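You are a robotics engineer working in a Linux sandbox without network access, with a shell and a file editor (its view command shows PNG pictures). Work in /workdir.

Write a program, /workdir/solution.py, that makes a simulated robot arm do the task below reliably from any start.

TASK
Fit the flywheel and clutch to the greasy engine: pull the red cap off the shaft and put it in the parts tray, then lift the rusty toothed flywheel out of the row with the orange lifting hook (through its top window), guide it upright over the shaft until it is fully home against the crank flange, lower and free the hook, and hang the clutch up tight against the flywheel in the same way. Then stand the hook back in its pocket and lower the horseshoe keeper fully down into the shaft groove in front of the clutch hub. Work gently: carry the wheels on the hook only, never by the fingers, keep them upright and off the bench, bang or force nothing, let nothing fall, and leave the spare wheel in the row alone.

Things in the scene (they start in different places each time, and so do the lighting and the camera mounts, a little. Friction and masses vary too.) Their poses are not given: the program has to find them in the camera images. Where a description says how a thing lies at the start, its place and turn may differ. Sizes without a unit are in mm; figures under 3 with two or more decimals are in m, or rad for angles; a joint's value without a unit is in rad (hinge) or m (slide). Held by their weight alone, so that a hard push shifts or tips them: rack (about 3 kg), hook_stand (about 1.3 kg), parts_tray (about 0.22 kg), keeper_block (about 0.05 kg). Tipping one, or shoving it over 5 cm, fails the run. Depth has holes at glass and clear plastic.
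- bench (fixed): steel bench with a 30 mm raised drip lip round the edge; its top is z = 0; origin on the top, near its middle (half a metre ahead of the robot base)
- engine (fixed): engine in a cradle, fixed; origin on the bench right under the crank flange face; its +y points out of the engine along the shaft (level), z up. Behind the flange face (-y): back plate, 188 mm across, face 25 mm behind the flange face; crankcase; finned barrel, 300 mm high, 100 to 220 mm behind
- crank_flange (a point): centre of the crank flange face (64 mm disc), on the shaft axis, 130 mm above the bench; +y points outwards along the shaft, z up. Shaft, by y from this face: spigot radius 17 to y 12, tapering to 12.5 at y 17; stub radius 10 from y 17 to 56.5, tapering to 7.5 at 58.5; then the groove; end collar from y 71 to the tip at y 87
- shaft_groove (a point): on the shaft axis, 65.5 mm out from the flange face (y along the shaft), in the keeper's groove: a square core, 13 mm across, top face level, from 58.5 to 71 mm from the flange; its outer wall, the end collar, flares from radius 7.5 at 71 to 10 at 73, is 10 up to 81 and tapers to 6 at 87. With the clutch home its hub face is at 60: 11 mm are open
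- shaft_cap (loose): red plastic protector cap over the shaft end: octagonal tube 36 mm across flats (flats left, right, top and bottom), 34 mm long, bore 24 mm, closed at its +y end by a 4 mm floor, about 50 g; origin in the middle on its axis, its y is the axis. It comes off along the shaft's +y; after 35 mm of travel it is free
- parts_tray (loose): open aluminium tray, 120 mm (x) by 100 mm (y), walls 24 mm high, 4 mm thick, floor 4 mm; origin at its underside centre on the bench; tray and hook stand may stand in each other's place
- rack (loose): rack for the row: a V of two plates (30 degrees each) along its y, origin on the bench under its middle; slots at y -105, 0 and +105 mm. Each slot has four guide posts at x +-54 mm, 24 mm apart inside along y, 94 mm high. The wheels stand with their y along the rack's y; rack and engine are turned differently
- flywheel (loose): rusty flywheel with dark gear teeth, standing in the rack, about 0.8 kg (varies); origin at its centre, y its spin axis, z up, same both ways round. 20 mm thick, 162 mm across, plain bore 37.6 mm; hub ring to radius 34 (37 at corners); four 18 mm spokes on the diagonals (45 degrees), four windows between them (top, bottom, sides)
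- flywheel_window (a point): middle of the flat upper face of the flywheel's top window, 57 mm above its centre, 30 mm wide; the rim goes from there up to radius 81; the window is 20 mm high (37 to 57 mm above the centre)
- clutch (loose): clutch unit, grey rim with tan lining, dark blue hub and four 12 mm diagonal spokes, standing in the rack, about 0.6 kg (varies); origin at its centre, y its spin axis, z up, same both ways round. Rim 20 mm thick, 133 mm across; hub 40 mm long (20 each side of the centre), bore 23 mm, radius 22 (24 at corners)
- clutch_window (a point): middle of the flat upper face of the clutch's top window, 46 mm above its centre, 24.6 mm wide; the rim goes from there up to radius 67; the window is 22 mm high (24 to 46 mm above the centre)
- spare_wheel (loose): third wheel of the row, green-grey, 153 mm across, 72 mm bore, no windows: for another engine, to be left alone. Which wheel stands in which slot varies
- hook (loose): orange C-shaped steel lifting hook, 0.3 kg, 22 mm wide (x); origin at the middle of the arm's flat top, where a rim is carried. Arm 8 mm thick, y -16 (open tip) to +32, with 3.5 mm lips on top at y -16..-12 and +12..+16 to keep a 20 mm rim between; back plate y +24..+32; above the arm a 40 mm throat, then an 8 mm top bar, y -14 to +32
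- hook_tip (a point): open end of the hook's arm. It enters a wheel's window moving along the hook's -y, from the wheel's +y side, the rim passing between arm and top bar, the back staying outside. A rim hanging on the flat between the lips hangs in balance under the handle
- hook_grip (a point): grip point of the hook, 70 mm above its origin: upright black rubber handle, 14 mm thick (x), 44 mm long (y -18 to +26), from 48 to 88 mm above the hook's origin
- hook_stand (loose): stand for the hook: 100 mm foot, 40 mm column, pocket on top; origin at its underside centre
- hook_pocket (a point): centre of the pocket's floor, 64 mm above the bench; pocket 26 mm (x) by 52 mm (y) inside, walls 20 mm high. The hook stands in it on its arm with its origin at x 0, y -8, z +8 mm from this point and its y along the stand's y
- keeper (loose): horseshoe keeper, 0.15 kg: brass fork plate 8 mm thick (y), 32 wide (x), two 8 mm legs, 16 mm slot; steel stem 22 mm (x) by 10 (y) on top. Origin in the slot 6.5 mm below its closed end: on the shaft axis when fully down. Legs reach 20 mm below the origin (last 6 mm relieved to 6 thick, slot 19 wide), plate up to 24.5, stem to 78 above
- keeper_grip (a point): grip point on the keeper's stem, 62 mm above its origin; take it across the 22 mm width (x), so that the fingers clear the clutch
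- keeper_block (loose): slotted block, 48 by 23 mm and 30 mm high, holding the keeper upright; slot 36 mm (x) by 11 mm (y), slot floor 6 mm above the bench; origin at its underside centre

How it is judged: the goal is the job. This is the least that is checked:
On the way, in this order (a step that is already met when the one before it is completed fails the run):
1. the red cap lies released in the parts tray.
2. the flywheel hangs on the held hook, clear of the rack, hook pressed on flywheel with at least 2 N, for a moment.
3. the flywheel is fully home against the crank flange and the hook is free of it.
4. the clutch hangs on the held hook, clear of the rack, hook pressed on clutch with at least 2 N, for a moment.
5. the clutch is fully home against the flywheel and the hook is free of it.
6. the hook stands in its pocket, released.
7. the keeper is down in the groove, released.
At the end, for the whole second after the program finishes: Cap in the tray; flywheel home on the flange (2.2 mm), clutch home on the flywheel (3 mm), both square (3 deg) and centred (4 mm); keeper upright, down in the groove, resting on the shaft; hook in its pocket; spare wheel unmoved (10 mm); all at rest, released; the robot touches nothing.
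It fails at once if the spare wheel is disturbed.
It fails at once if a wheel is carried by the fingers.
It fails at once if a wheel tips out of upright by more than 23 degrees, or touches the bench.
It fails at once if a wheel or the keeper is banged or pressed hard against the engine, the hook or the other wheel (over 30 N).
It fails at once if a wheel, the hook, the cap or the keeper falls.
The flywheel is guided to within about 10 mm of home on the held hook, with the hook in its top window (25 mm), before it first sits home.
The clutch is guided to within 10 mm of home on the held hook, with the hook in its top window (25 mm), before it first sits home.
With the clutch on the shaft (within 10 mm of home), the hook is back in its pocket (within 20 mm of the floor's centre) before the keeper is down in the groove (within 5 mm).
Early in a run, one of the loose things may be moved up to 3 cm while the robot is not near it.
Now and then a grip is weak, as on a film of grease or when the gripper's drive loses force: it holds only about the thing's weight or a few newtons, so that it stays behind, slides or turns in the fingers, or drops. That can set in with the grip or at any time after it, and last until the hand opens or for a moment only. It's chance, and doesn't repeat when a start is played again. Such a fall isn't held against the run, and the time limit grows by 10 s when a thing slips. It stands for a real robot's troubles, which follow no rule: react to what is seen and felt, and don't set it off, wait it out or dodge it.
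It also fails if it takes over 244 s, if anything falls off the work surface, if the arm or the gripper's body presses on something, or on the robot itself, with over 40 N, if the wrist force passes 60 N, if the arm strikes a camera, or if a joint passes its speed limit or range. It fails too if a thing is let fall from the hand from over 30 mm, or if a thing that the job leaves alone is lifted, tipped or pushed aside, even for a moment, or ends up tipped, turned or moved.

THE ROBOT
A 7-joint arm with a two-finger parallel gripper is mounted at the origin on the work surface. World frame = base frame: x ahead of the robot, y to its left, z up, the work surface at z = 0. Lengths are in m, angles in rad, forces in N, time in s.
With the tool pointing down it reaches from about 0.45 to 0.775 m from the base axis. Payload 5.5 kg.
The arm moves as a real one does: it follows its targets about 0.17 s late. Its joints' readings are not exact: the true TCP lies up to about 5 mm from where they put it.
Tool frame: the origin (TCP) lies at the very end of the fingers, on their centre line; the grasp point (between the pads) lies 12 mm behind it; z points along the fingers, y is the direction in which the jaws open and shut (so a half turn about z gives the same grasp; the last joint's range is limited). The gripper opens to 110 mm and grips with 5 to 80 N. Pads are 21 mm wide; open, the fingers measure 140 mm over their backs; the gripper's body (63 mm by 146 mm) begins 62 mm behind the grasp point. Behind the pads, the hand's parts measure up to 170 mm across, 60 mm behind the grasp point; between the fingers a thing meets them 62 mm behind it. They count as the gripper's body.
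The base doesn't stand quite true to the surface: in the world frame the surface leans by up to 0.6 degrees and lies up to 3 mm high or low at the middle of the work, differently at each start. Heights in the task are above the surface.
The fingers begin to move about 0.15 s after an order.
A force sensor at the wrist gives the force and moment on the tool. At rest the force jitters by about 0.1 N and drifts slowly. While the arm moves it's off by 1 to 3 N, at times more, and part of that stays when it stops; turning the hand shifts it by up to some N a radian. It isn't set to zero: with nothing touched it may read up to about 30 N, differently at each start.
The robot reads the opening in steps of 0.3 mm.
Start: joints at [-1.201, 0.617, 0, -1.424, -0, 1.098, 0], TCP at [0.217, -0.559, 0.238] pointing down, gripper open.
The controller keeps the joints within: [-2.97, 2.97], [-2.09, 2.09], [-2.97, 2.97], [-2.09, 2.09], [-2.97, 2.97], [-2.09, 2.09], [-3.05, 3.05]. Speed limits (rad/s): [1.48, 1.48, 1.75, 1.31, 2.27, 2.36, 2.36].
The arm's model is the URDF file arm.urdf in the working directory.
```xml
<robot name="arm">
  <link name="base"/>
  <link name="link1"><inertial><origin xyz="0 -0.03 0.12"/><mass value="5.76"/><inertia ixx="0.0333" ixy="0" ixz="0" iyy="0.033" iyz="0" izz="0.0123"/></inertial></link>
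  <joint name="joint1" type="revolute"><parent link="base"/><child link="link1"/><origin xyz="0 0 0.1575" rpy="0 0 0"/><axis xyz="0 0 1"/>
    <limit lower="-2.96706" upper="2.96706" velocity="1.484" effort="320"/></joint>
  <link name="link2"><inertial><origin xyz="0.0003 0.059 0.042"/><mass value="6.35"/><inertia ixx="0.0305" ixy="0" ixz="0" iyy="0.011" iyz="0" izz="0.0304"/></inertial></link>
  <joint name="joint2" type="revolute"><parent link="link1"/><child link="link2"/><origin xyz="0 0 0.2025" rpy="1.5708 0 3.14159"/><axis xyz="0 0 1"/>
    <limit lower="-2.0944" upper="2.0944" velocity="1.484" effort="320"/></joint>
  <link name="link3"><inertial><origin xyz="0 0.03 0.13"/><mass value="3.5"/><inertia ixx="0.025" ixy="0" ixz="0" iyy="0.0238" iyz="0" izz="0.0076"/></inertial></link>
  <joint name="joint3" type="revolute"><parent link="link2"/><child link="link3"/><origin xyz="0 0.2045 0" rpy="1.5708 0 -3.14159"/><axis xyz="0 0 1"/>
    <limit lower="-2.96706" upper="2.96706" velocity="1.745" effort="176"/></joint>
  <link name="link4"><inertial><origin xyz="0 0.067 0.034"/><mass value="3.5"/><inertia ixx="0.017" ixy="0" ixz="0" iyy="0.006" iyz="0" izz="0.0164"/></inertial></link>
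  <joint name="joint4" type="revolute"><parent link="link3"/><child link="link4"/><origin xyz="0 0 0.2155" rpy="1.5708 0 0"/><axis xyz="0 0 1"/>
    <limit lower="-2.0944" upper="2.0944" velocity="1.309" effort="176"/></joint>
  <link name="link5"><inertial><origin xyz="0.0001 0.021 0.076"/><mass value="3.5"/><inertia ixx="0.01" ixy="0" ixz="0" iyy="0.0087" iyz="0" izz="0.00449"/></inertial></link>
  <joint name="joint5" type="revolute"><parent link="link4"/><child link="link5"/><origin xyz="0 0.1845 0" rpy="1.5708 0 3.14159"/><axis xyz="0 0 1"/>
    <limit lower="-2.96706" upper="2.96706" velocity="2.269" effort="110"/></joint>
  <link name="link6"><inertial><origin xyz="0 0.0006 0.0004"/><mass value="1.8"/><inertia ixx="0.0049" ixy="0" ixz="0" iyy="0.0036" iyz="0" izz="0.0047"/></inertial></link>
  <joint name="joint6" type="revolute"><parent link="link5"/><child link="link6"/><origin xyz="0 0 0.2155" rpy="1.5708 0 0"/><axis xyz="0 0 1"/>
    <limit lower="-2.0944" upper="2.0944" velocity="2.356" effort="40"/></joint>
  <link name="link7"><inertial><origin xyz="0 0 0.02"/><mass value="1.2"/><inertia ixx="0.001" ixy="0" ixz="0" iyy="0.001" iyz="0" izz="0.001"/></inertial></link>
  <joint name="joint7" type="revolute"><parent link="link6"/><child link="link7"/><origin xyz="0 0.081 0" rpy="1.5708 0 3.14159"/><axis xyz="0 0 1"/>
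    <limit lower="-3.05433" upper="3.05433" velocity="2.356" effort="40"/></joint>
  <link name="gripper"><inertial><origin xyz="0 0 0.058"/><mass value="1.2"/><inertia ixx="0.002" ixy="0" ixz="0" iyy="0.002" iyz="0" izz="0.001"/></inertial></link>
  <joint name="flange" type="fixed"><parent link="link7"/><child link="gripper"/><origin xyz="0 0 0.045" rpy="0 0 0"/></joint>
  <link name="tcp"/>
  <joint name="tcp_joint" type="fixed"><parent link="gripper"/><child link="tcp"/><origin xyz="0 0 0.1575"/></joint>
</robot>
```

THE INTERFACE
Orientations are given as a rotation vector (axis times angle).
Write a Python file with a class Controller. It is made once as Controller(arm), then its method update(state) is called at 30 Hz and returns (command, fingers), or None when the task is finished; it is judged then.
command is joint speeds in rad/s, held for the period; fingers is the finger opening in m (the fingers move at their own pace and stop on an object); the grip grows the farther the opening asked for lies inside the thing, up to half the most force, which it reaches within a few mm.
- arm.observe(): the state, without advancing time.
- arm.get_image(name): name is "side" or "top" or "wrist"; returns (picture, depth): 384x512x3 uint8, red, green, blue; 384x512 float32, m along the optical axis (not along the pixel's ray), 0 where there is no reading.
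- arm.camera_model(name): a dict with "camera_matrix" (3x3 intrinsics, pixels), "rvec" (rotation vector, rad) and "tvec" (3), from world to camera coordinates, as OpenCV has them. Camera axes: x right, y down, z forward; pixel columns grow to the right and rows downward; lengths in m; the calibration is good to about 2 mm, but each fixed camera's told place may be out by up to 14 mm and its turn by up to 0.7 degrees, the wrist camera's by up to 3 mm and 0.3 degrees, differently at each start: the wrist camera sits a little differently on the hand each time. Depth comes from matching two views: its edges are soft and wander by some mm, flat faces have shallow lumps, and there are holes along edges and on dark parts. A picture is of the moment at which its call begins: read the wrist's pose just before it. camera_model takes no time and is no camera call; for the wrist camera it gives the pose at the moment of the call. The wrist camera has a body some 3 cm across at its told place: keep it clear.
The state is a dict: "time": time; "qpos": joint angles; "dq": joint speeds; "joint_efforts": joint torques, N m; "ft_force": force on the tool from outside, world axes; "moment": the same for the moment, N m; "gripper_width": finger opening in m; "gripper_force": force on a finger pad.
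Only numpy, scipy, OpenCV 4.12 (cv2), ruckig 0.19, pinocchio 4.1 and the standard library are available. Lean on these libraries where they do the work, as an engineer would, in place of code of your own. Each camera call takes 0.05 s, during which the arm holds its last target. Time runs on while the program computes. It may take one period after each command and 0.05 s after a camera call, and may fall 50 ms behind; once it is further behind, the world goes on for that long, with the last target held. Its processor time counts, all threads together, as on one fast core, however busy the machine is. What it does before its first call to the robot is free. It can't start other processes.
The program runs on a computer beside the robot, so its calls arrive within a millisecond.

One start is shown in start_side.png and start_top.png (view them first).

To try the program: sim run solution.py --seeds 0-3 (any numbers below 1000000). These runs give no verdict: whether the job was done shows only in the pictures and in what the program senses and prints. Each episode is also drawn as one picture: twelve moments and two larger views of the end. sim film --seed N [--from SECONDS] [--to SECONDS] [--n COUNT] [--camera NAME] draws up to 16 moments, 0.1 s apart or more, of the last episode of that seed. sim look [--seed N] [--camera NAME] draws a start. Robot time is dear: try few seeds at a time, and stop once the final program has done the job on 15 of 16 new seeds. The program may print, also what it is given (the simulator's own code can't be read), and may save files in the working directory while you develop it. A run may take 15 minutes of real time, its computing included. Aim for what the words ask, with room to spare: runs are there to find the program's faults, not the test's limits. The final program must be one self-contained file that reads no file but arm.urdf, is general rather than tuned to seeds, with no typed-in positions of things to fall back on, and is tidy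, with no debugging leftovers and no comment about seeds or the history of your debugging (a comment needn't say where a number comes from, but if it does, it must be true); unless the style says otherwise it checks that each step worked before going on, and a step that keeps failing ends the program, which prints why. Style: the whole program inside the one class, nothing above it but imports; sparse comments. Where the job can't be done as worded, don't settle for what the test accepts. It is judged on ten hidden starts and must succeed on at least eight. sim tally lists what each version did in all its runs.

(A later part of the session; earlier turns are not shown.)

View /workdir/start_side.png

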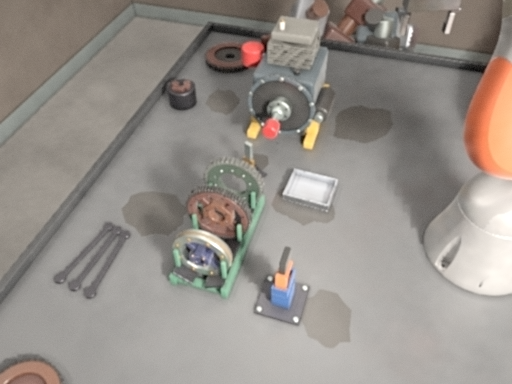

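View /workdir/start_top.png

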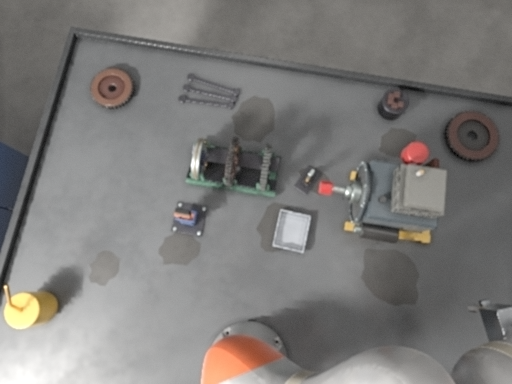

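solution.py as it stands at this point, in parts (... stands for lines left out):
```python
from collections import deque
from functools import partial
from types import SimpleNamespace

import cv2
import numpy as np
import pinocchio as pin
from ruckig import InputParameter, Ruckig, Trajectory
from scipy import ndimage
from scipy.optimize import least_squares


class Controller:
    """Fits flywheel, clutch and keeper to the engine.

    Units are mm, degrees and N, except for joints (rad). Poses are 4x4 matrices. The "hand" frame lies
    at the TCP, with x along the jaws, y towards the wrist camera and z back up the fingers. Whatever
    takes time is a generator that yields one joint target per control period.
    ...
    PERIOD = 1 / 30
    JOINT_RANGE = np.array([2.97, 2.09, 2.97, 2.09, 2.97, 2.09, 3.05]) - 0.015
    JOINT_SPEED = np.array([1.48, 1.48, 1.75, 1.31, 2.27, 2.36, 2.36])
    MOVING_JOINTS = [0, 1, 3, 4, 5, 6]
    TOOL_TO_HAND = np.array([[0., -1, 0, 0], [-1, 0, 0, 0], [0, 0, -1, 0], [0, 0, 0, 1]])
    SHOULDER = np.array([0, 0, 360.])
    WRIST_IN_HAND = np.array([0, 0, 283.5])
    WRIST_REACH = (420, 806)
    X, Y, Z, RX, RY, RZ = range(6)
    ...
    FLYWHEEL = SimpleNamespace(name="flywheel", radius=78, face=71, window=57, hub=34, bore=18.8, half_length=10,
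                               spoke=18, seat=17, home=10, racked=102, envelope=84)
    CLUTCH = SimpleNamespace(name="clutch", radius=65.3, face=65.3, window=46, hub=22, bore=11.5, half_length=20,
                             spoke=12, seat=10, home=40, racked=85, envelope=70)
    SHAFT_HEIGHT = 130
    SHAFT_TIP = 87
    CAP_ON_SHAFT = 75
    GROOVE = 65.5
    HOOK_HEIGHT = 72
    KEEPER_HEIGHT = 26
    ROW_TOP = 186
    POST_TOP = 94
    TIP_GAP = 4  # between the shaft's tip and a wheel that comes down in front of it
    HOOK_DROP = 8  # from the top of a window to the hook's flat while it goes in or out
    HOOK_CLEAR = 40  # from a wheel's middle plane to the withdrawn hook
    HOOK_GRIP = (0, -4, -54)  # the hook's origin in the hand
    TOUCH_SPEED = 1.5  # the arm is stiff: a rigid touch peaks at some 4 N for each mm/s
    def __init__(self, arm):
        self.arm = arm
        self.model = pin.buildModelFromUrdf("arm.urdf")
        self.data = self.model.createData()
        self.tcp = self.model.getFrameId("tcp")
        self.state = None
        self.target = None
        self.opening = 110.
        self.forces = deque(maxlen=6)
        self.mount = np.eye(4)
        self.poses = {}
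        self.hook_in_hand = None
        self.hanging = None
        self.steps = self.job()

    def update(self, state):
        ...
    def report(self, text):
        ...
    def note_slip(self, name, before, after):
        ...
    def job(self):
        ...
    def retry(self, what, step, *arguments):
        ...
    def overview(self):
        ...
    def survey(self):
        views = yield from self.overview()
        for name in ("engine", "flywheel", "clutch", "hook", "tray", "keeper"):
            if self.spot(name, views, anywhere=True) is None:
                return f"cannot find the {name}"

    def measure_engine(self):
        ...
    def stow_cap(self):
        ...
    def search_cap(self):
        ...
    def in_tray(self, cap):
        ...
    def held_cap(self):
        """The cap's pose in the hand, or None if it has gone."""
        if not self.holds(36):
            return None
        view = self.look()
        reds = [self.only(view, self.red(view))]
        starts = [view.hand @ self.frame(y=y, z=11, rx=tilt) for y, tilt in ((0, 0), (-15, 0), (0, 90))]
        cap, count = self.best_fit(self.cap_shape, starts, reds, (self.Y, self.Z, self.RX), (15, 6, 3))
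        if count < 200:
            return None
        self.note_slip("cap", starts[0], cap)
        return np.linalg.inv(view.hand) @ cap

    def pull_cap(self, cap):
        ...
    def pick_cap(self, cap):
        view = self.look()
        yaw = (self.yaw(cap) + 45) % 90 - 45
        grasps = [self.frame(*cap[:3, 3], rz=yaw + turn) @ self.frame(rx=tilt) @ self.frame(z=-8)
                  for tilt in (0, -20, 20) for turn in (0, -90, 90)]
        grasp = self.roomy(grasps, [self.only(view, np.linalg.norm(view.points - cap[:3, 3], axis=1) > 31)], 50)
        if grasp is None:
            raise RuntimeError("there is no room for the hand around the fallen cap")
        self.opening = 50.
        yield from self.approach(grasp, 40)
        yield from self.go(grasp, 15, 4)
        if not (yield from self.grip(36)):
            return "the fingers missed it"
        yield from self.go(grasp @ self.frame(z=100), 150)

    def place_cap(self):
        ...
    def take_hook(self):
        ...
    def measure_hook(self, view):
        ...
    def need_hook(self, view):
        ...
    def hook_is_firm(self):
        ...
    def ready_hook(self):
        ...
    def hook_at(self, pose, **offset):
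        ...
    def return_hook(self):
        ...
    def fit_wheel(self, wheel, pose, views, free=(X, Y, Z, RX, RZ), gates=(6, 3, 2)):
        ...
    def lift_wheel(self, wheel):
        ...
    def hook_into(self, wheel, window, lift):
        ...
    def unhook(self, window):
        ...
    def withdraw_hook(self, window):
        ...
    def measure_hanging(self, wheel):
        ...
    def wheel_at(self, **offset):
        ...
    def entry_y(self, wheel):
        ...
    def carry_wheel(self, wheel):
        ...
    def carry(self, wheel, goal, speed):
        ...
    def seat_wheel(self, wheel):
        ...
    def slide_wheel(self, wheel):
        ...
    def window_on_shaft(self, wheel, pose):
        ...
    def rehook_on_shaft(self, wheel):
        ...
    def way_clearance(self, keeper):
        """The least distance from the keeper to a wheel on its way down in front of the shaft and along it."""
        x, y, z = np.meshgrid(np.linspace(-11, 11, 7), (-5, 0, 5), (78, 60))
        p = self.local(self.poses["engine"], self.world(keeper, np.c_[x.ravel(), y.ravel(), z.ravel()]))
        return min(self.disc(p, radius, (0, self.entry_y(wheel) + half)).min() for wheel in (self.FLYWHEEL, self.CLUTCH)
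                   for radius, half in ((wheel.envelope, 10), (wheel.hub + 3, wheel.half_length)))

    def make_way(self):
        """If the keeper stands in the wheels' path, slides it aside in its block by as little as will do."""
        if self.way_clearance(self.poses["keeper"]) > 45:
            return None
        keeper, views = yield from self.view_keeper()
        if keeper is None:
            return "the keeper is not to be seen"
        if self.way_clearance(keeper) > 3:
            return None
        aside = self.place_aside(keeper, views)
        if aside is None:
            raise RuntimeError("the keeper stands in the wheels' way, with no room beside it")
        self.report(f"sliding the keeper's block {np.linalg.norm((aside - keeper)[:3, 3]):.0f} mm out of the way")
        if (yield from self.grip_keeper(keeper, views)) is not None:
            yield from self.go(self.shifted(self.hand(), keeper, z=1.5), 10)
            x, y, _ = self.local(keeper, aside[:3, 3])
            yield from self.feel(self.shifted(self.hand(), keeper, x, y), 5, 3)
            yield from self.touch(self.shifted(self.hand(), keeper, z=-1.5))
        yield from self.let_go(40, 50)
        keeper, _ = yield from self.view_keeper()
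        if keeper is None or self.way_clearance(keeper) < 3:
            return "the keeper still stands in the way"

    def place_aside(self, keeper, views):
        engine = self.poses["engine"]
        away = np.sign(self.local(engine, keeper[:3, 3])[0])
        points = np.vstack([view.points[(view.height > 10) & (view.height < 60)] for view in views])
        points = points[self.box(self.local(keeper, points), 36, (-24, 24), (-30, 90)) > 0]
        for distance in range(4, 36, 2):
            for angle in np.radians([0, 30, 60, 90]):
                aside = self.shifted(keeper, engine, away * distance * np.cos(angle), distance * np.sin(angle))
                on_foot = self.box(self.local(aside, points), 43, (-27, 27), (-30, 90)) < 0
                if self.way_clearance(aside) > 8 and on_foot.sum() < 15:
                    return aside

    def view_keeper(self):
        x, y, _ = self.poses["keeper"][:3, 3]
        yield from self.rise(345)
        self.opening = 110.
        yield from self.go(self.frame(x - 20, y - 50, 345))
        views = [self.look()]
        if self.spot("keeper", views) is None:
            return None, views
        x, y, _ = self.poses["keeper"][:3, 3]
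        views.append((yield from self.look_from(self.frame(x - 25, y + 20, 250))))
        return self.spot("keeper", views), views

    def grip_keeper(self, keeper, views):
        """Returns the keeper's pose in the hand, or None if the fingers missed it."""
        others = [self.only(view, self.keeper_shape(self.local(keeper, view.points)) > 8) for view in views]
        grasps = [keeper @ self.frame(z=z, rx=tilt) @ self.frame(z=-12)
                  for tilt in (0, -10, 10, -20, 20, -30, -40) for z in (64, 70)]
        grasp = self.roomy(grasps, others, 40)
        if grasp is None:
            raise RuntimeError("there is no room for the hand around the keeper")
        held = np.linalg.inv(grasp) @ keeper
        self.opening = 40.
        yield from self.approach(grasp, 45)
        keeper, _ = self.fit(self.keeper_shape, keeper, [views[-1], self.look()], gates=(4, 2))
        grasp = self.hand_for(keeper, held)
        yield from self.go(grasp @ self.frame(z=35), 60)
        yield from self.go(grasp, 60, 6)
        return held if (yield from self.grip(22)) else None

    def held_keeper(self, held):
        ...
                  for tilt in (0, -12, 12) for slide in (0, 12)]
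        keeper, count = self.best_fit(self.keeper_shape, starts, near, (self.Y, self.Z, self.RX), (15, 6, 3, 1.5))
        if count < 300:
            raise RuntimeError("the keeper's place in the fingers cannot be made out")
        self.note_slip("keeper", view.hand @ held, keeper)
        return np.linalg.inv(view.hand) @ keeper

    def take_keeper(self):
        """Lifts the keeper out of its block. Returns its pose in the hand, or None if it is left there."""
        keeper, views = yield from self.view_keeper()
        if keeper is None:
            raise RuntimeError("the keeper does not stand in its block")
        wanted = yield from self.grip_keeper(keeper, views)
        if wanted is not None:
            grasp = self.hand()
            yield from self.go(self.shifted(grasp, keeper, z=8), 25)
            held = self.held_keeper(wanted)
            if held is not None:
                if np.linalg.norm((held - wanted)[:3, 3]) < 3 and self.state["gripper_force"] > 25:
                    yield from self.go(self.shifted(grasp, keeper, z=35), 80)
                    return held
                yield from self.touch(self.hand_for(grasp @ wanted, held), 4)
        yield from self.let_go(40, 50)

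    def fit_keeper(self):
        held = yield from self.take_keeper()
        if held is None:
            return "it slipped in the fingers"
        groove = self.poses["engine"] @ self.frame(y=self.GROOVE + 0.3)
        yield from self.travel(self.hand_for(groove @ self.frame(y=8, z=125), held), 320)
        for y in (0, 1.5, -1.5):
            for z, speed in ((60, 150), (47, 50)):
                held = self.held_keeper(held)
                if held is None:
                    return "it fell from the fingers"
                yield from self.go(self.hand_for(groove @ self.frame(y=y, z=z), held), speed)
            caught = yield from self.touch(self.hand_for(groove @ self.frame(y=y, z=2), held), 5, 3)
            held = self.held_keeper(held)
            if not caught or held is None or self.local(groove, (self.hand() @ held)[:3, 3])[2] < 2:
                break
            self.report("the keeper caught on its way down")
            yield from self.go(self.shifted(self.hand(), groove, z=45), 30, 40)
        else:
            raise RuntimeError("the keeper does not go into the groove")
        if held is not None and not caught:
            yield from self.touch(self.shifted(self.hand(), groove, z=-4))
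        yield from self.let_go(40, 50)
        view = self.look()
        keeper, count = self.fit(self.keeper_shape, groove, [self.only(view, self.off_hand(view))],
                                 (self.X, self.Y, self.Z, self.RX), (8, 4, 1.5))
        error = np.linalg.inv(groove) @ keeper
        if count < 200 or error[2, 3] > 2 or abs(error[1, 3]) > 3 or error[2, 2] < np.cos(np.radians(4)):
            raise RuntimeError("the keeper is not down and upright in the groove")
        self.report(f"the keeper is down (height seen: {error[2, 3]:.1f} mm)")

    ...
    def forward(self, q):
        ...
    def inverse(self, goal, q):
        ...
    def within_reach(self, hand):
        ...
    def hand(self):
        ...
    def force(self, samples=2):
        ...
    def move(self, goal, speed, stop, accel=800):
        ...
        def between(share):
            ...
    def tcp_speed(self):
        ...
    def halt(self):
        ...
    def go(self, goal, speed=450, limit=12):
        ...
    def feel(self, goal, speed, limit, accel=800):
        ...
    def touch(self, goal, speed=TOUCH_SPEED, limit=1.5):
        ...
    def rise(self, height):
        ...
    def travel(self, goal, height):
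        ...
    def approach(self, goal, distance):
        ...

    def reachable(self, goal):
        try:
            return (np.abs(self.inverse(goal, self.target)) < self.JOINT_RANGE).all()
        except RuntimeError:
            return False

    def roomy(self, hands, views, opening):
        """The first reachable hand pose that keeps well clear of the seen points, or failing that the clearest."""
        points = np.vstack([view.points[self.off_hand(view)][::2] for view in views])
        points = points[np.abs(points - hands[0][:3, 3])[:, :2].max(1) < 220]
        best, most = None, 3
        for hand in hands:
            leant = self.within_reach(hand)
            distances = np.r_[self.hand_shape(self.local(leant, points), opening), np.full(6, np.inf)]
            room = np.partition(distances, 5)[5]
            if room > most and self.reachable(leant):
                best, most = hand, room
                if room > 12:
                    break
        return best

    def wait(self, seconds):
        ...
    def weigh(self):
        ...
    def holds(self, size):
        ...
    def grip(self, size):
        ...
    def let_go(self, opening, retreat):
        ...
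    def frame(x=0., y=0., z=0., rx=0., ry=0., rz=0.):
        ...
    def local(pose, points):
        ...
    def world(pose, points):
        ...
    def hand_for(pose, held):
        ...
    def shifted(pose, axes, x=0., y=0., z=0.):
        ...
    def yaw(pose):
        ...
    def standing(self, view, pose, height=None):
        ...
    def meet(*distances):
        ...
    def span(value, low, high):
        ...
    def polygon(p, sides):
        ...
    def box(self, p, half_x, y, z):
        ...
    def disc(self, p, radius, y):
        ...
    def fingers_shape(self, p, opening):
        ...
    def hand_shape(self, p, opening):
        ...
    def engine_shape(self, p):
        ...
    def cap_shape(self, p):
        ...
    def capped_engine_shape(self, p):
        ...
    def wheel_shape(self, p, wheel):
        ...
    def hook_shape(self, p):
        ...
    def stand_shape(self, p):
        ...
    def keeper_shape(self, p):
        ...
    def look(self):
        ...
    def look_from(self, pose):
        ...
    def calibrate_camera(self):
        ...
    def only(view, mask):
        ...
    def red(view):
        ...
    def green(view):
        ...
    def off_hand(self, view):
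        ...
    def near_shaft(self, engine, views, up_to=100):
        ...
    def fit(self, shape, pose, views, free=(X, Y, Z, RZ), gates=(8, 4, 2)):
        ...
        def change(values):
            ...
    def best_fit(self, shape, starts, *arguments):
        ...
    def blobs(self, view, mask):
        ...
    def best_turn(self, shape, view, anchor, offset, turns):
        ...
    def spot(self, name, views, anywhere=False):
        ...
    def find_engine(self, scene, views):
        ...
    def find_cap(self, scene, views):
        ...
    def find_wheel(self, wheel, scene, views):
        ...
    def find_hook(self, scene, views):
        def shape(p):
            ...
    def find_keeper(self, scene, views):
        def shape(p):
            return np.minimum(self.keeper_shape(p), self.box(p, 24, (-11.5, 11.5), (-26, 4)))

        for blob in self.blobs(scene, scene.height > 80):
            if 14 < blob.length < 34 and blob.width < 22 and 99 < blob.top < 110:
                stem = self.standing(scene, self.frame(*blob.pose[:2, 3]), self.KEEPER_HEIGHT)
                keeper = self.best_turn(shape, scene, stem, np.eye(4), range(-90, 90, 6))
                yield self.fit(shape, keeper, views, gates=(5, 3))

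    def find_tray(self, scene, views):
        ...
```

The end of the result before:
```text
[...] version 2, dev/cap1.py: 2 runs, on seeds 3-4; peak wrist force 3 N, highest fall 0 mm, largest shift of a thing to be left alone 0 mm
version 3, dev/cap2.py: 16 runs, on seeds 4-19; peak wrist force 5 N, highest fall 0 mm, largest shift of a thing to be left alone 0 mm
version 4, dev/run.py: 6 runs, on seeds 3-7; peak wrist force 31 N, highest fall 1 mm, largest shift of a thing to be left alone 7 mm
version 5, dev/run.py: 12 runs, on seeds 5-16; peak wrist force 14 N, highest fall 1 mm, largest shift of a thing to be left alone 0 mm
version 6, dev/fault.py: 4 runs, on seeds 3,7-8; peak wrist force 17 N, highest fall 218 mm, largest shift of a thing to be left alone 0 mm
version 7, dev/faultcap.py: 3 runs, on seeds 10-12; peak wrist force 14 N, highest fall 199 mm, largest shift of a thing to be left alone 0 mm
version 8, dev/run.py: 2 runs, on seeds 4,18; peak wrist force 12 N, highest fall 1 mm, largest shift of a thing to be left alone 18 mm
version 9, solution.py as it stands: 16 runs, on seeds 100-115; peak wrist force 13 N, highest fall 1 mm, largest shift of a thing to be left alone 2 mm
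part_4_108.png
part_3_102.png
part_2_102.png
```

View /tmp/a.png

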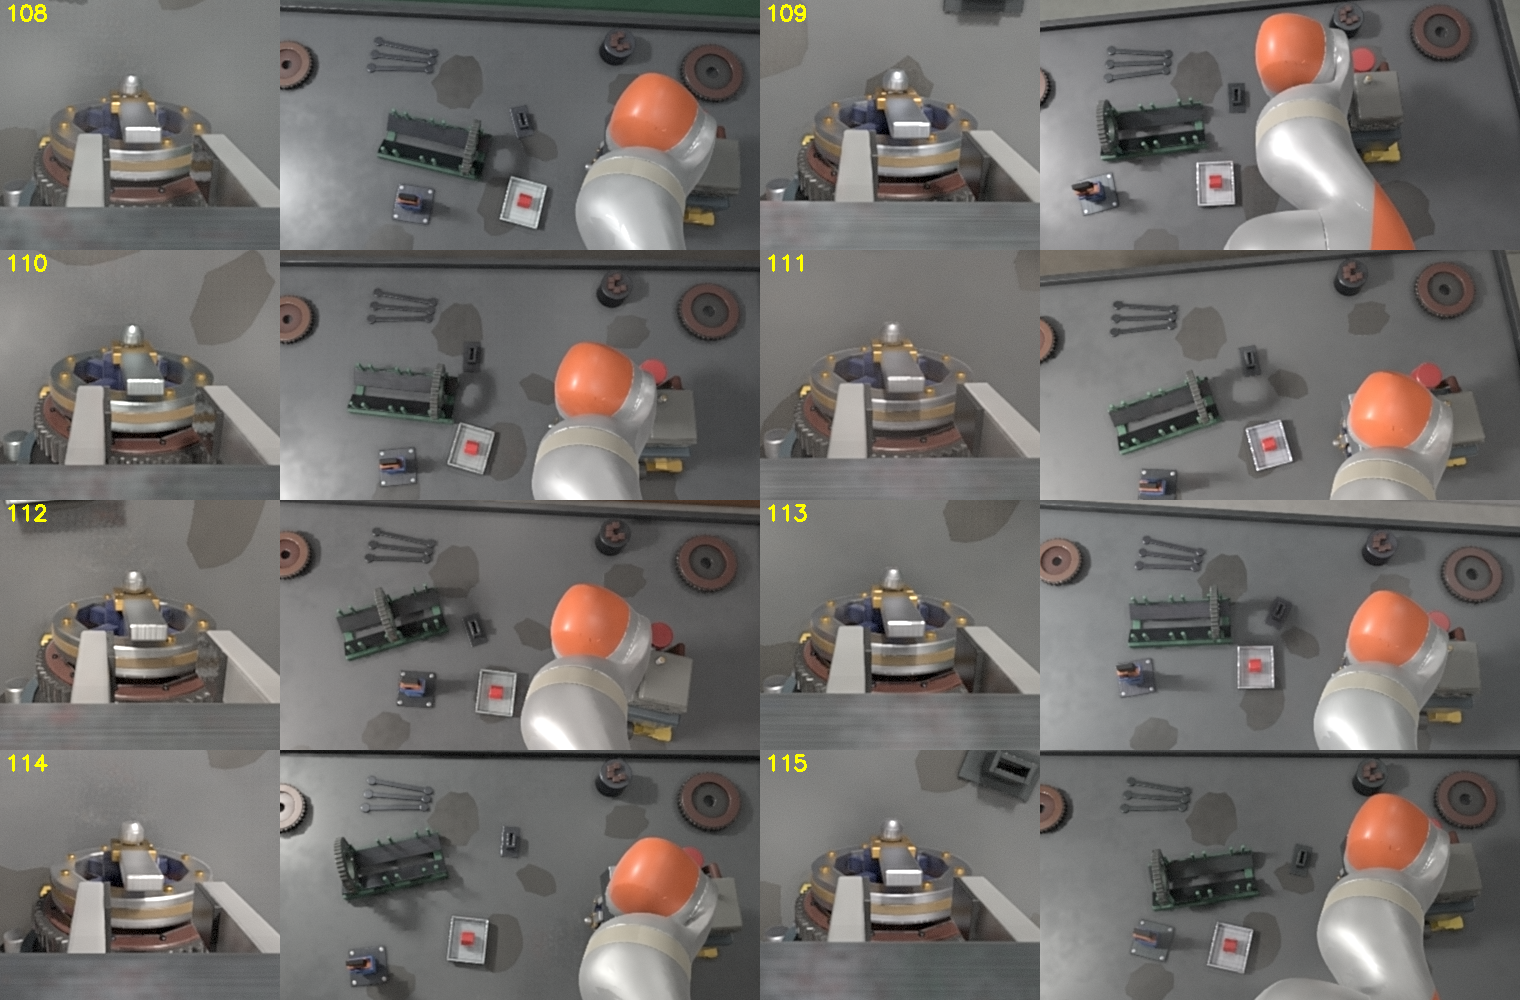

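```bash
cd /workdir; python3 -c "
import cv2,numpy as np
a,b=[cv2.imread(f'pics/part_{i}_102.png') for i in (2,3)]
cv2.imwrite('/tmp/b.png',np.vstack([a,b]))"
cp solution.py dev/v9.py; python3 - <<'E'
s=open('solution.py').read()
def rep(a,b):
    global s
    assert s.count(a)==1,(s.count(a),a)
    s=s.replace(a,b)
def sec(a,b,new):
    global s
    i=s.index(a); j=s.index(b,i); s=s[:i]+new+s[j:]
sec('    def make_way(self):','    def view_keeper','''    def make_way(self):
        """If the keeper stands in the wheels' path, stands it on clear bench. Its block is low enough to stay."""
        if self.way_clearance(self.poses["keeper"]) > 45:
            return None
        keeper, views = yield from self.view_keeper()
        if self.way_clearance(keeper) > 3:
            return None
        self.report("the keeper stands in the wheels' way")
        held = yield from self.take_keeper(keeper, views)
        if held is None:
            return "the keeper slipped in the fingers"
        place = self.clear_place(keeper, held, self.survey_views + views)
        yield from self.travel(self.hand_for(place @ self.frame(z=150), held), 320)
        place = self.standing(self.look(), place, self.KEEPER_LEGS)
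        for z, speed in ((35, 250), (4, 50)):
            held = self.held_keeper(held)
            if held is None:
                return "the keeper fell from the fingers"
            yield from self.go(self.hand_for(place @ self.frame(z=z), held), speed)
        yield from self.touch(self.hand_for(place @ self.frame(z=-2), held))
        yield from self.let_go(40, 50)
        self.poses["keeper"], self.keeper_height = place, self.KEEPER_LEGS
        if not self.keeper_stands_at(place):
            raise RuntimeError("the keeper does not stand where it was put down")

    def clear_place(self, keeper, held, views):
        things = np.vstack([view.points[(view.height > 5) & self.off_hand(view)] for view in views])
        tree = KDTree(things[:, :2])
        places = [self.standing(views[-1], self.frame(x, y), self.KEEPER_LEGS)
                  for x in range(400, 740, 20) for y in range(-240, 460, 20)
                  if 470 < np.hypot(x, y) < 740 and tree.query_ball_point((x, y), 70, return_length=True) < 10]
        places = [place for place in places
                  if self.way_clearance(place) > 60 and self.local(self.poses["engine"], place[:3, 3])[1] > 60]
        places.sort(key=lambda place: np.linalg.norm((place - keeper)[:3, 3]))
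        for place in places:
            if self.roomy([self.hand_for(place, held)], views, 40, least=35) is not None:
                return place
        raise RuntimeError("there is no clear bench on which to stand the keeper")

    def keeper_stands_at(self, place):
        view = self.look()
        keeper, count = self.fit(self.keeper_shape, place, [self.only(view, self.off_hand(view))],
                                 (self.X, self.Y, self.Z, self.RX), (8, 4, 1.5))
        error = np.linalg.inv(place) @ keeper
        return count > 200 and error[2, 3] < 2 and abs(error[1, 3]) < 3 and error[2, 2] > np.cos(np.radians(4))

''')
sec('    def view_keeper','    def grip_keeper','''    def view_keeper(self):
        yield from self.rise(345)
        self.opening = 110.
        views = []
        for dx, dy, z in ((-20, -50, 345), (-25, 20, 250)):
            x, y, _ = self.poses["keeper"][:3, 3]
            views.append((yield from self.look_from(self.frame(x + dx, y + dy, z))))
            keeper = self.spot("keeper", views)
        if keeper is None:
            raise RuntimeError("the keeper no longer stands where it was")
        return keeper, views

''')
sec('    def take_keeper','        wanted = yield','''    def take_keeper(self, keeper, views):
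        """Lifts the keeper from where it stands. Returns its pose in the hand, or None if it is left there."""
''')
rep('''        held = yield from self.take_keeper()
''','''        keeper, views = yield from self.view_keeper()
        held = yield from self.take_keeper(keeper, views)
''')
sec('''        view = self.look()
        keeper, count = self.fit(self.keeper_shape, groove''','    # Motion','''        if not self.keeper_stands_at(groove):
            raise RuntimeError("the keeper is not down and upright in the groove")

''')
rep("    KEEPER_HEIGHT = 26\n","    KEEPER_LEGS = 20\n    KEEPER_IN_BLOCK = 26\n")
rep("        self.poses = {}\n","        self.poses = {}\n        self.survey_views = []\n        self.keeper_height = self.KEEPER_IN_BLOCK\n")
rep('''        views = yield from self.overview()
        for name''','''        self.survey_views = yield from self.overview()
        for name''')
rep("self.spot(name, views, anywhere=True)","self.spot(name, self.survey_views, anywhere=True)")
rep("99 < blob.top < 110","abs(blob.top - 78 - self.keeper_height) < 5.5")
rep("self.KEEPER_HEIGHT","self.keeper_height")
rep("from scipy.optimize import least_squares\n","from scipy.optimize import least_squares\nfrom scipy.spatial import KDTree\n")
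rep("def roomy(self, hands, views, opening):","def roomy(self, hands, views, opening, least=3):")
rep("best, most = None, 3","best, most = None, least")
open('solution.py','w').write(s)
E
awk 'length>120' solution.py; (sim run dev/run.py --seeds 4; sim run dev/run.py --seeds 18) | grep -v printed; for t in 19826 9450; do sed -n '/making way/,/lifting the fly/p' data/r$t.txt | grep -v " n [0-9]\{3\} .*keeper_shape" | cut -c1-170;  sed -n '/fitting the k/,+4p' data/r$t.txt| cut -c1-170; done; sim tally | tail -1
```

View /tmp/b.png

```text
seed 4: ran (167.22 s, 0.61 s of it while the program computed)
  peaks (forces smoothed over 0.04 s; joint_speed as a share of its limit): {'wrist_N': 11.64, 'joint_speed': 0.67}
    33 s: the keeper stands in the wheels' way
    93 s: the flywheel is home (gap seen: 0.5 mm)
    124 s: the clutch is home (gap seen: 0.6 mm)
    166 s: job done
    tag 19826
seed 4 drawn, picture: /workdir/pics/film_70_4.png
1 run
seed 18: ran (181.25 s, 1.02 s of it while the program computed)
  peaks (forces smoothed over 0.04 s; joint_speed as a share of its limit): {'wrist_N': 11.37, 'joint_speed': 0.63}
    35 s: the keeper stands in the wheels' way
    96 s: the flywheel is home (gap seen: -0.3 mm)
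    125 s: the clutch is home (gap seen: -0.6 mm)
    148 s: the keeper has moved 8 mm in the fingers
    151 s: fitting the keeper: it slipped in the fingers
    180 s: job done
    tag 9450
seed 18 drawn, picture: /workdir/pics/film_71_18.png
1 run
  28.1 == making way for the wheels
  31.7   fit#12 fit shape n 99 | d -1.7 -1.0 -0.5 0.0 0.0 -2.5 | hand 16.7 53.0 -317.3 -0.1 -0.1 -14.5 | h 25.5
  33.0   fit#13 fit shape n 822 | d -0.7 -1.1 -0.3 0.0 0.0 0.4 | hand 26.0 -21.7 -222.1 -0.1 -0.1 0.4 | h 25.5
  35.2   fit#14 fit keeper_shape n 1450 | d -1.1 -0.1 1.5 0.0 0.0 1.0 | hand -1.0 -0.1 -101.7 -0.0 -0.0 1.0 | h 26.2
  35.9   move v 60 ok peak [ 0.3  0.2 -0.6] grip 39.9 0.0
  37.0   move v 60 ok peak [-0.2  0.1 -1. ] grip 39.9 0.0
  38.6   move v 25 ok peak [-0.  -0.  -1.2] grip 21.6 39.9
  38.6   fit#15 fit keeper_shape n 1570 | d 0.0 1.8 0.9 1.7 0.0 0.0 | hand 0.0 1.8 -57.1 1.7 0.0 0.0 | h 34.6
  38.6   fit#15 fit keeper_shape n 1570 | d 0.0 1.8 12.9 1.7 0.0 0.0 | hand -0.0 1.8 -57.1 1.7 0.0 0.0 | h 34.6
  38.6   fit#15 fit keeper_shape n 2106 | d 0.0 13.5 2.3 12.0 0.0 0.0 | hand -0.0 -0.0 -57.2 -0.0 0.0 -0.0 | h 34.5
  38.6   fit#15 fit keeper_shape n 2106 | d 0.0 13.5 14.3 12.0 0.0 0.0 | hand -0.0 -0.0 -57.2 -0.0 0.0 -0.0 | h 34.5
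  38.6   fit#15 fit keeper_shape n 2058 | d 0.0 -13.4 2.3 -11.9 0.0 0.0 | hand -0.0 0.1 -57.1 0.1 0.0 0.0 | h 34.5
  38.6   fit#15 fit keeper_shape n 1548 | d 0.0 -12.0 13.9 -10.6 0.0 0.0 | hand -0.0 1.6 -57.2 1.4 0.0 0.0 | h 34.5
  39.6   move v 80 ok peak [-0.2 -0.1 -1.2] grip 21.6 39.9
  44.3   fit#17 fit keeper_shape n 2042 | d 0.0 -0.2 -0.0 -0.1 0.0 0.0 | hand -0.0 -0.2 -57.2 -0.2 0.0 -0.0 | h 169.6
  44.3   fit#17 fit keeper_shape n 2042 | d 0.0 -0.2 12.0 -0.1 0.0 0.0 | hand -0.0 -0.2 -57.2 -0.2 0.0 -0.0 | h 169.6
  44.3   fit#17 fit keeper_shape n 2042 | d 0.0 13.4 1.4 11.9 0.0 0.0 | hand -0.0 -0.2 -57.2 -0.2 0.0 -0.0 | h 169.6
  44.3   fit#17 fit keeper_shape n 2042 | d 0.0 13.4 13.4 11.9 0.0 0.0 | hand -0.0 -0.2 -57.2 -0.2 0.0 -0.0 | h 169.6
  44.3   fit#17 fit keeper_shape n 2042 | d 0.0 -13.7 1.4 -12.1 0.0 0.0 | hand -0.0 -0.2 -57.2 -0.2 0.0 -0.0 | h 169.6
  44.3   fit#17 fit keeper_shape n 2042 | d 0.0 -13.7 13.4 -12.1 0.0 0.0 | hand -0.0 -0.2 -57.2 -0.2 0.0 -0.0 | h 169.6
  45.6   fit#18 fit keeper_shape n 2069 | d -0.0 -0.2 0.1 -0.2 0.0 0.0 | hand -0.0 -0.4 -57.1 -0.4 0.0 -0.0 | h 54.4
  45.6   fit#18 fit keeper_shape n 2069 | d 0.0 -0.2 12.1 -0.2 0.0 0.0 | hand -0.0 -0.4 -57.1 -0.4 0.0 -0.0 | h 54.4
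  45.6   fit#18 fit keeper_shape n 2069 | d 0.0 13.4 1.4 11.8 0.0 0.0 | hand -0.0 -0.4 -57.1 -0.4 0.0 -0.0 | h 54.4
  45.6   fit#18 fit keeper_shape n 2069 | d 0.0 13.4 13.4 11.8 0.0 0.0 | hand -0.0 -0.4 -57.1 -0.4 0.0 -0.0 | h 54.4
  45.6   fit#18 fit keeper_shape n 2069 | d 0.0 -13.7 1.5 -12.2 0.0 0.0 | hand -0.0 -0.4 -57.1 -0.4 0.0 -0.0 | h 54.4
  45.6   fit#18 fit keeper_shape n 2069 | d 0.0 -13.7 13.5 -12.2 0.0 0.0 | hand -0.0 -0.4 -57.1 -0.4 0.0 -0.0 | h 54.4
  46.8   move v 50 ok peak [-0.   0.1 -0.9] grip 21.6 39.9
  48.8   move v 1.5 STOP, left 0.0 -0.0 -3.6 -0.0 -0.0 0.0 peak [ 0.1 -0.2  2.5] grip 21.6 39.9 contact at 3.6 above goal
  50.6   fit#19 fit keeper_shape n 1000 | d 1.6 1.0 1.2 0.7 0.0 0.0 | hand 1.6 0.6 -107.3 0.3 0.0 0.0 | h 20.5
  50.6 == lifting the flywheel
 136.5 == fitting the keeper
 139.8   fit#51 fit shape n 44 | d -7.1 0.1 0.0 0.0 0.0 -25.9 | hand 15.6 46.9 -322.8 -0.2 0.0 16.1 | h 20.0
 141.1   fit#52 fit shape n 306 | d 1.8 -1.6 0.3 0.0 0.0 16.1 | hand 31.5 -17.1 -227.5 -0.2 -0.1 -1.9 | h 20.0
 143.3   fit#53 fit keeper_shape n 1508 | d -0.4 0.5 1.2 0.0 0.0 1.7 | hand -0.3 0.5 -96.1 -0.0 -0.0 1.7 | h 20.3
 144.0   move v 60 ok peak [0.2 0.  0.8] grip 39.9 0.0
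  30.2 == making way for the wheels
  33.8   fit#12 fit shape n 149 | d -1.9 -2.7 -1.6 0.0 0.0 4.6 | hand 17.4 49.4 -314.0 0.9 -0.3 -61.4 | h 24.4
  35.1   fit#13 fit shape n 618 | d 0.6 0.3 -1.1 0.0 0.0 -6.3 | hand 28.7 -19.2 -218.9 0.7 -0.7 -30.3 | h 25.1
  37.5   fit#14 fit keeper_shape n 1538 | d -0.2 -1.0 0.2 0.0 0.0 -4.8 | hand -0.2 -1.0 -96.9 0.0 -0.0 -4.8 | h 25.5
  38.3   move v 60 ok peak [-0.3 -0.4  1. ] grip 39.9 0.0
  39.3   move v 60 ok peak [ 0.2 -0.5  0.7] grip 39.9 0.0
  41.0   move v 25 ok peak [ 0.3  0.1 -2.1] grip 21.6 40.0
  41.0   fit#15 fit keeper_shape n 2482 | d 0.0 0.0 0.0 0.2 0.0 0.0 | hand -0.0 0.0 -52.0 0.2 0.0 0.0 | h 33.3
  41.0   fit#15 fit keeper_shape n 2522 | d -0.0 0.0 12.0 0.1 0.0 0.0 | hand -0.0 0.0 -52.0 0.1 0.0 0.0 | h 33.3
  41.0   fit#15 fit keeper_shape n 2512 | d 0.0 12.5 1.3 12.1 0.0 0.0 | hand -0.0 0.0 -52.0 0.1 0.0 0.0 | h 33.3
  41.0   fit#15 fit keeper_shape n 2512 | d 0.0 12.5 13.3 12.1 0.0 -0.0 | hand -0.0 0.0 -52.0 0.1 0.0 -0.0 | h 33.3
  41.0   fit#15 fit keeper_shape n 2490 | d 0.0 -12.5 1.3 -11.9 0.0 0.0 | hand -0.0 0.0 -52.0 0.1 0.0 0.0 | h 33.3
  41.0   fit#15 fit keeper_shape n 2502 | d 0.0 -12.5 13.3 -11.9 0.0 -0.0 | hand -0.0 0.0 -52.0 0.1 0.0 -0.0 | h 33.3
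  42.0   move v 80 ok peak [-0.   0.3  0.9] grip 21.6 40.0
  46.9   fit#17 fit keeper_shape n 2455 | d 0.0 0.2 0.1 0.2 0.0 0.0 | hand -0.0 0.2 -51.9 0.3 0.0 0.0 | h 169.6
  46.9   fit#17 fit keeper_shape n 2455 | d 0.0 0.2 12.1 0.2 0.0 0.0 | hand -0.0 0.2 -51.9 0.3 0.0 0.0 | h 169.6
  46.9   fit#17 fit keeper_shape n 2455 | d 0.0 12.6 1.4 12.2 0.0 0.0 | hand -0.0 0.2 -51.9 0.3 0.0 0.0 | h 169.6
  46.9   fit#17 fit keeper_shape n 2455 | d 0.0 12.6 13.4 12.2 0.0 0.0 | hand -0.0 0.2 -51.9 0.3 0.0 0.0 | h 169.6
  46.9   fit#17 fit keeper_shape n 2455 | d 0.0 -12.3 1.4 -11.8 0.0 0.0 | hand -0.0 0.2 -51.9 0.3 0.0 0.0 | h 169.6
  46.9   fit#17 fit keeper_shape n 2455 | d 0.0 -12.3 13.4 -11.8 0.0 0.0 | hand -0.0 0.2 -51.9 0.3 0.0 0.0 | h 169.6
  48.3   fit#18 fit keeper_shape n 2451 | d 0.0 -0.2 0.0 -0.3 0.0 0.0 | hand -0.0 0.0 -51.9 0.1 0.0 0.0 | h 55.4
  48.3   fit#18 fit keeper_shape n 2451 | d 0.0 -0.2 12.0 -0.3 0.0 0.0 | hand -0.0 0.0 -51.9 0.1 0.0 0.0 | h 55.4
  48.3   fit#18 fit keeper_shape n 2451 | d 0.0 12.3 1.3 11.7 0.0 0.0 | hand -0.0 0.0 -51.9 0.1 0.0 0.0 | h 55.4
  48.3   fit#18 fit keeper_shape n 2451 | d 0.0 12.3 13.3 11.7 0.0 0.0 | hand -0.0 0.0 -51.9 0.1 0.0 0.0 | h 55.4
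  48.3   fit#18 fit keeper_shape n 2451 | d 0.0 -12.6 1.4 -12.3 0.0 0.0 | hand 0.0 0.0 -51.9 0.1 0.0 0.0 | h 55.4
  48.3   fit#18 fit keeper_shape n 2451 | d 0.0 -12.6 13.4 -12.3 0.0 0.0 | hand -0.0 0.0 -51.9 0.1 0.0 0.0 | h 55.4
  49.5   move v 50 ok peak [-0.4 -0.4  0.9] grip 21.9 26.9
  53.0   move v 1.5 STOP, left 0.0 0.0 -1.4 -0.0 -0.0 -0.0 peak [-0.2 -0.2  3.1] grip 21.9 26.9 contact at 1.4 above goal
  54.8   fit#19 fit keeper_shape n 1214 | d 1.2 -0.1 -0.7 0.3 0.0 0.0 | hand 1.2 -0.1 -101.7 0.4 0.0 -0.0 | h 19.5
  54.8 == lifting the flywheel
 138.2 == fitting the keeper
 141.4   fit#50 fit shape n 50 | d 0.0 0.0 -1.1 -0.0 0.0 0.0 | hand 20.5 50.2 -323.0 0.4 -0.8 -24.0 | h 18.9
 142.7   fit#51 fit shape n 372 | d 0.2 -1.0 -0.9 0.0 0.0 0.4 | hand 24.9 -20.9 -228.0 0.1 -0.9 0.4 | h 19.2
 144.9   fit#52 fit keeper_shape n 1620 | d 0.6 0.2 0.1 0.0 0.0 -1.6 | hand 0.6 0.2 -97.1 -0.0 -0.0 -1.6 | h 19.6
 145.6   move v 60 ok peak [-0.4 -0.1  0.6] grip 39.9 0.0
The program as it stands hasn't run.
```

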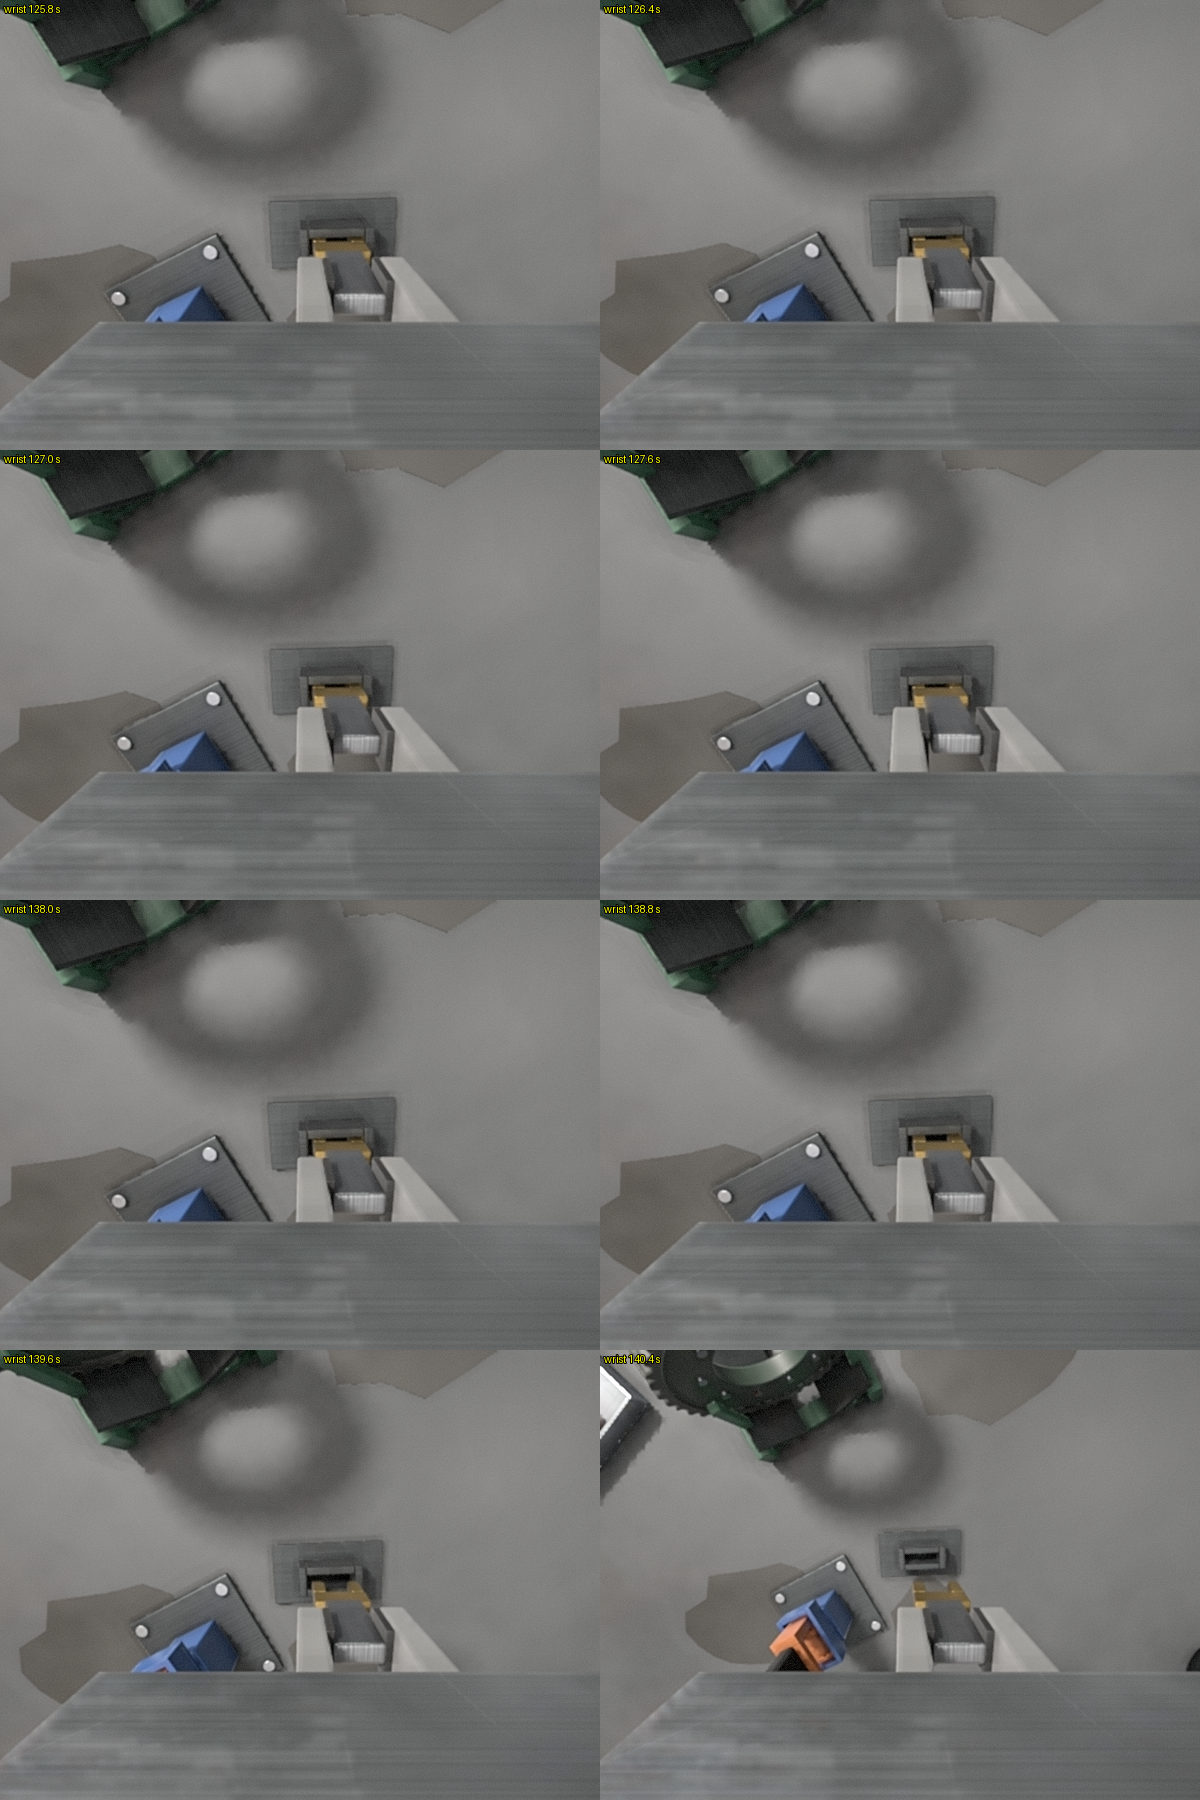

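```bash
cd /workdir && md5sum solution.py && wc -l solution.py && sim run solution.py --seeds 200-207 2>&1 | tail -150
```

```text
1ec3b75a5ee5a78f91db416439f78020  solution.py
1127 solution.py
seed 200: ran (146.93 s, 0.58 s of it while the program computed)
  peaks (forces smoothed over 0.04 s; joint_speed as a share of its limit): {'wrist_N': 13.62, 'joint_speed': 0.63}
  printed:
    74 s: the flywheel is home (gap seen: -0.2 mm)
    104 s: the clutch is home (gap seen: -0.1 mm)
    146 s: job done
seed 201: ran (151.75 s, 0.48 s of it while the program computed)
  peaks (forces smoothed over 0.04 s; joint_speed as a share of its limit): {'wrist_N': 10.81, 'joint_speed': 0.67}
  printed:
    74 s: the flywheel is home (gap seen: -1.1 mm)
    106 s: the clutch is home (gap seen: -0.7 mm)
    150 s: job done
seed 202: ran (145.09 s, 0.42 s of it while the program computed)
  peaks (forces smoothed over 0.04 s; joint_speed as a share of its limit): {'wrist_N': 11.02, 'joint_speed': 0.63}
  printed:
    71 s: the flywheel is home (gap seen: -0.6 mm)
    101 s: the clutch is home (gap seen: -0.3 mm)
    144 s: job done
seed 203: ran (171.47 s, 0.5 s of it while the program computed)
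  peaks (forces smoothed over 0.04 s; joint_speed as a share of its limit): {'wrist_N': 13.41, 'joint_speed': 0.63}
  printed:
    36 s: the keeper stands in the wheels' way
    96 s: the flywheel is home (gap seen: -0.2 mm)
    127 s: the clutch is home (gap seen: 0.0 mm)
    170 s: job done
seed 204: ran (162.11 s, 0.74 s of it while the program computed)
  peaks (forces smoothed over 0.04 s; joint_speed as a share of its limit): {'wrist_N': 12.75, 'joint_speed': 0.63}
  printed:
    76 s: the flywheel is home (gap seen: -0.6 mm)
    105 s: the clutch is home (gap seen: -0.2 mm)
    129 s: the keeper has moved 8 mm in the fingers
    132 s: fitting the keeper: it slipped in the fingers
    161 s: job done
seed 205: ran (158.96 s, 0.51 s of it while the program computed)
  peaks (forces smoothed over 0.04 s; joint_speed as a share of its limit): {'wrist_N': 12.51, 'joint_speed': 0.63}
  printed:
    39 s: the hook has moved 8 mm in the fingers
    42 s: taking the hook: it slipped in the fingers
    82 s: the flywheel is home (gap seen: -0.6 mm)
    115 s: the clutch is home (gap seen: -0.6 mm)
    158 s: job done
seed 206: ran (146.42 s, 0.38 s of it while the program computed)
  peaks (forces smoothed over 0.04 s; joint_speed as a share of its limit): {'wrist_N': 12.92, 'joint_speed': 0.63}
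  printed:
    72 s: the flywheel is home (gap seen: -0.2 mm)
    102 s: the clutch is home (gap seen: 0.0 mm)
    145 s: job done
seed 207: ran (147.68 s, 0.52 s of it while the program computed)
  peaks (forces smoothed over 0.04 s; joint_speed as a share of its limit): {'wrist_N': 13.44, 'joint_speed': 0.68}
  printed:
    71 s: the flywheel is home (gap seen: -0.0 mm)
    103 s: the clutch is home (gap seen: -0.0 mm)
    146 s: job done
seed 200 drawn, picture: /workdir/pics/film_79_200.png
seed 201 drawn, picture: /workdir/pics/film_79_201.png
seed 202 drawn, picture: /workdir/pics/film_79_202.png
seed 203 drawn, picture: /workdir/pics/film_79_203.png
seed 204 drawn, picture: /workdir/pics/film_79_204.png
seed 205 drawn, picture: /workdir/pics/film_79_205.png
seed 206 drawn, picture: /workdir/pics/film_79_206.png
seed 207 drawn, picture: /workdir/pics/film_79_207.png
8 run
```

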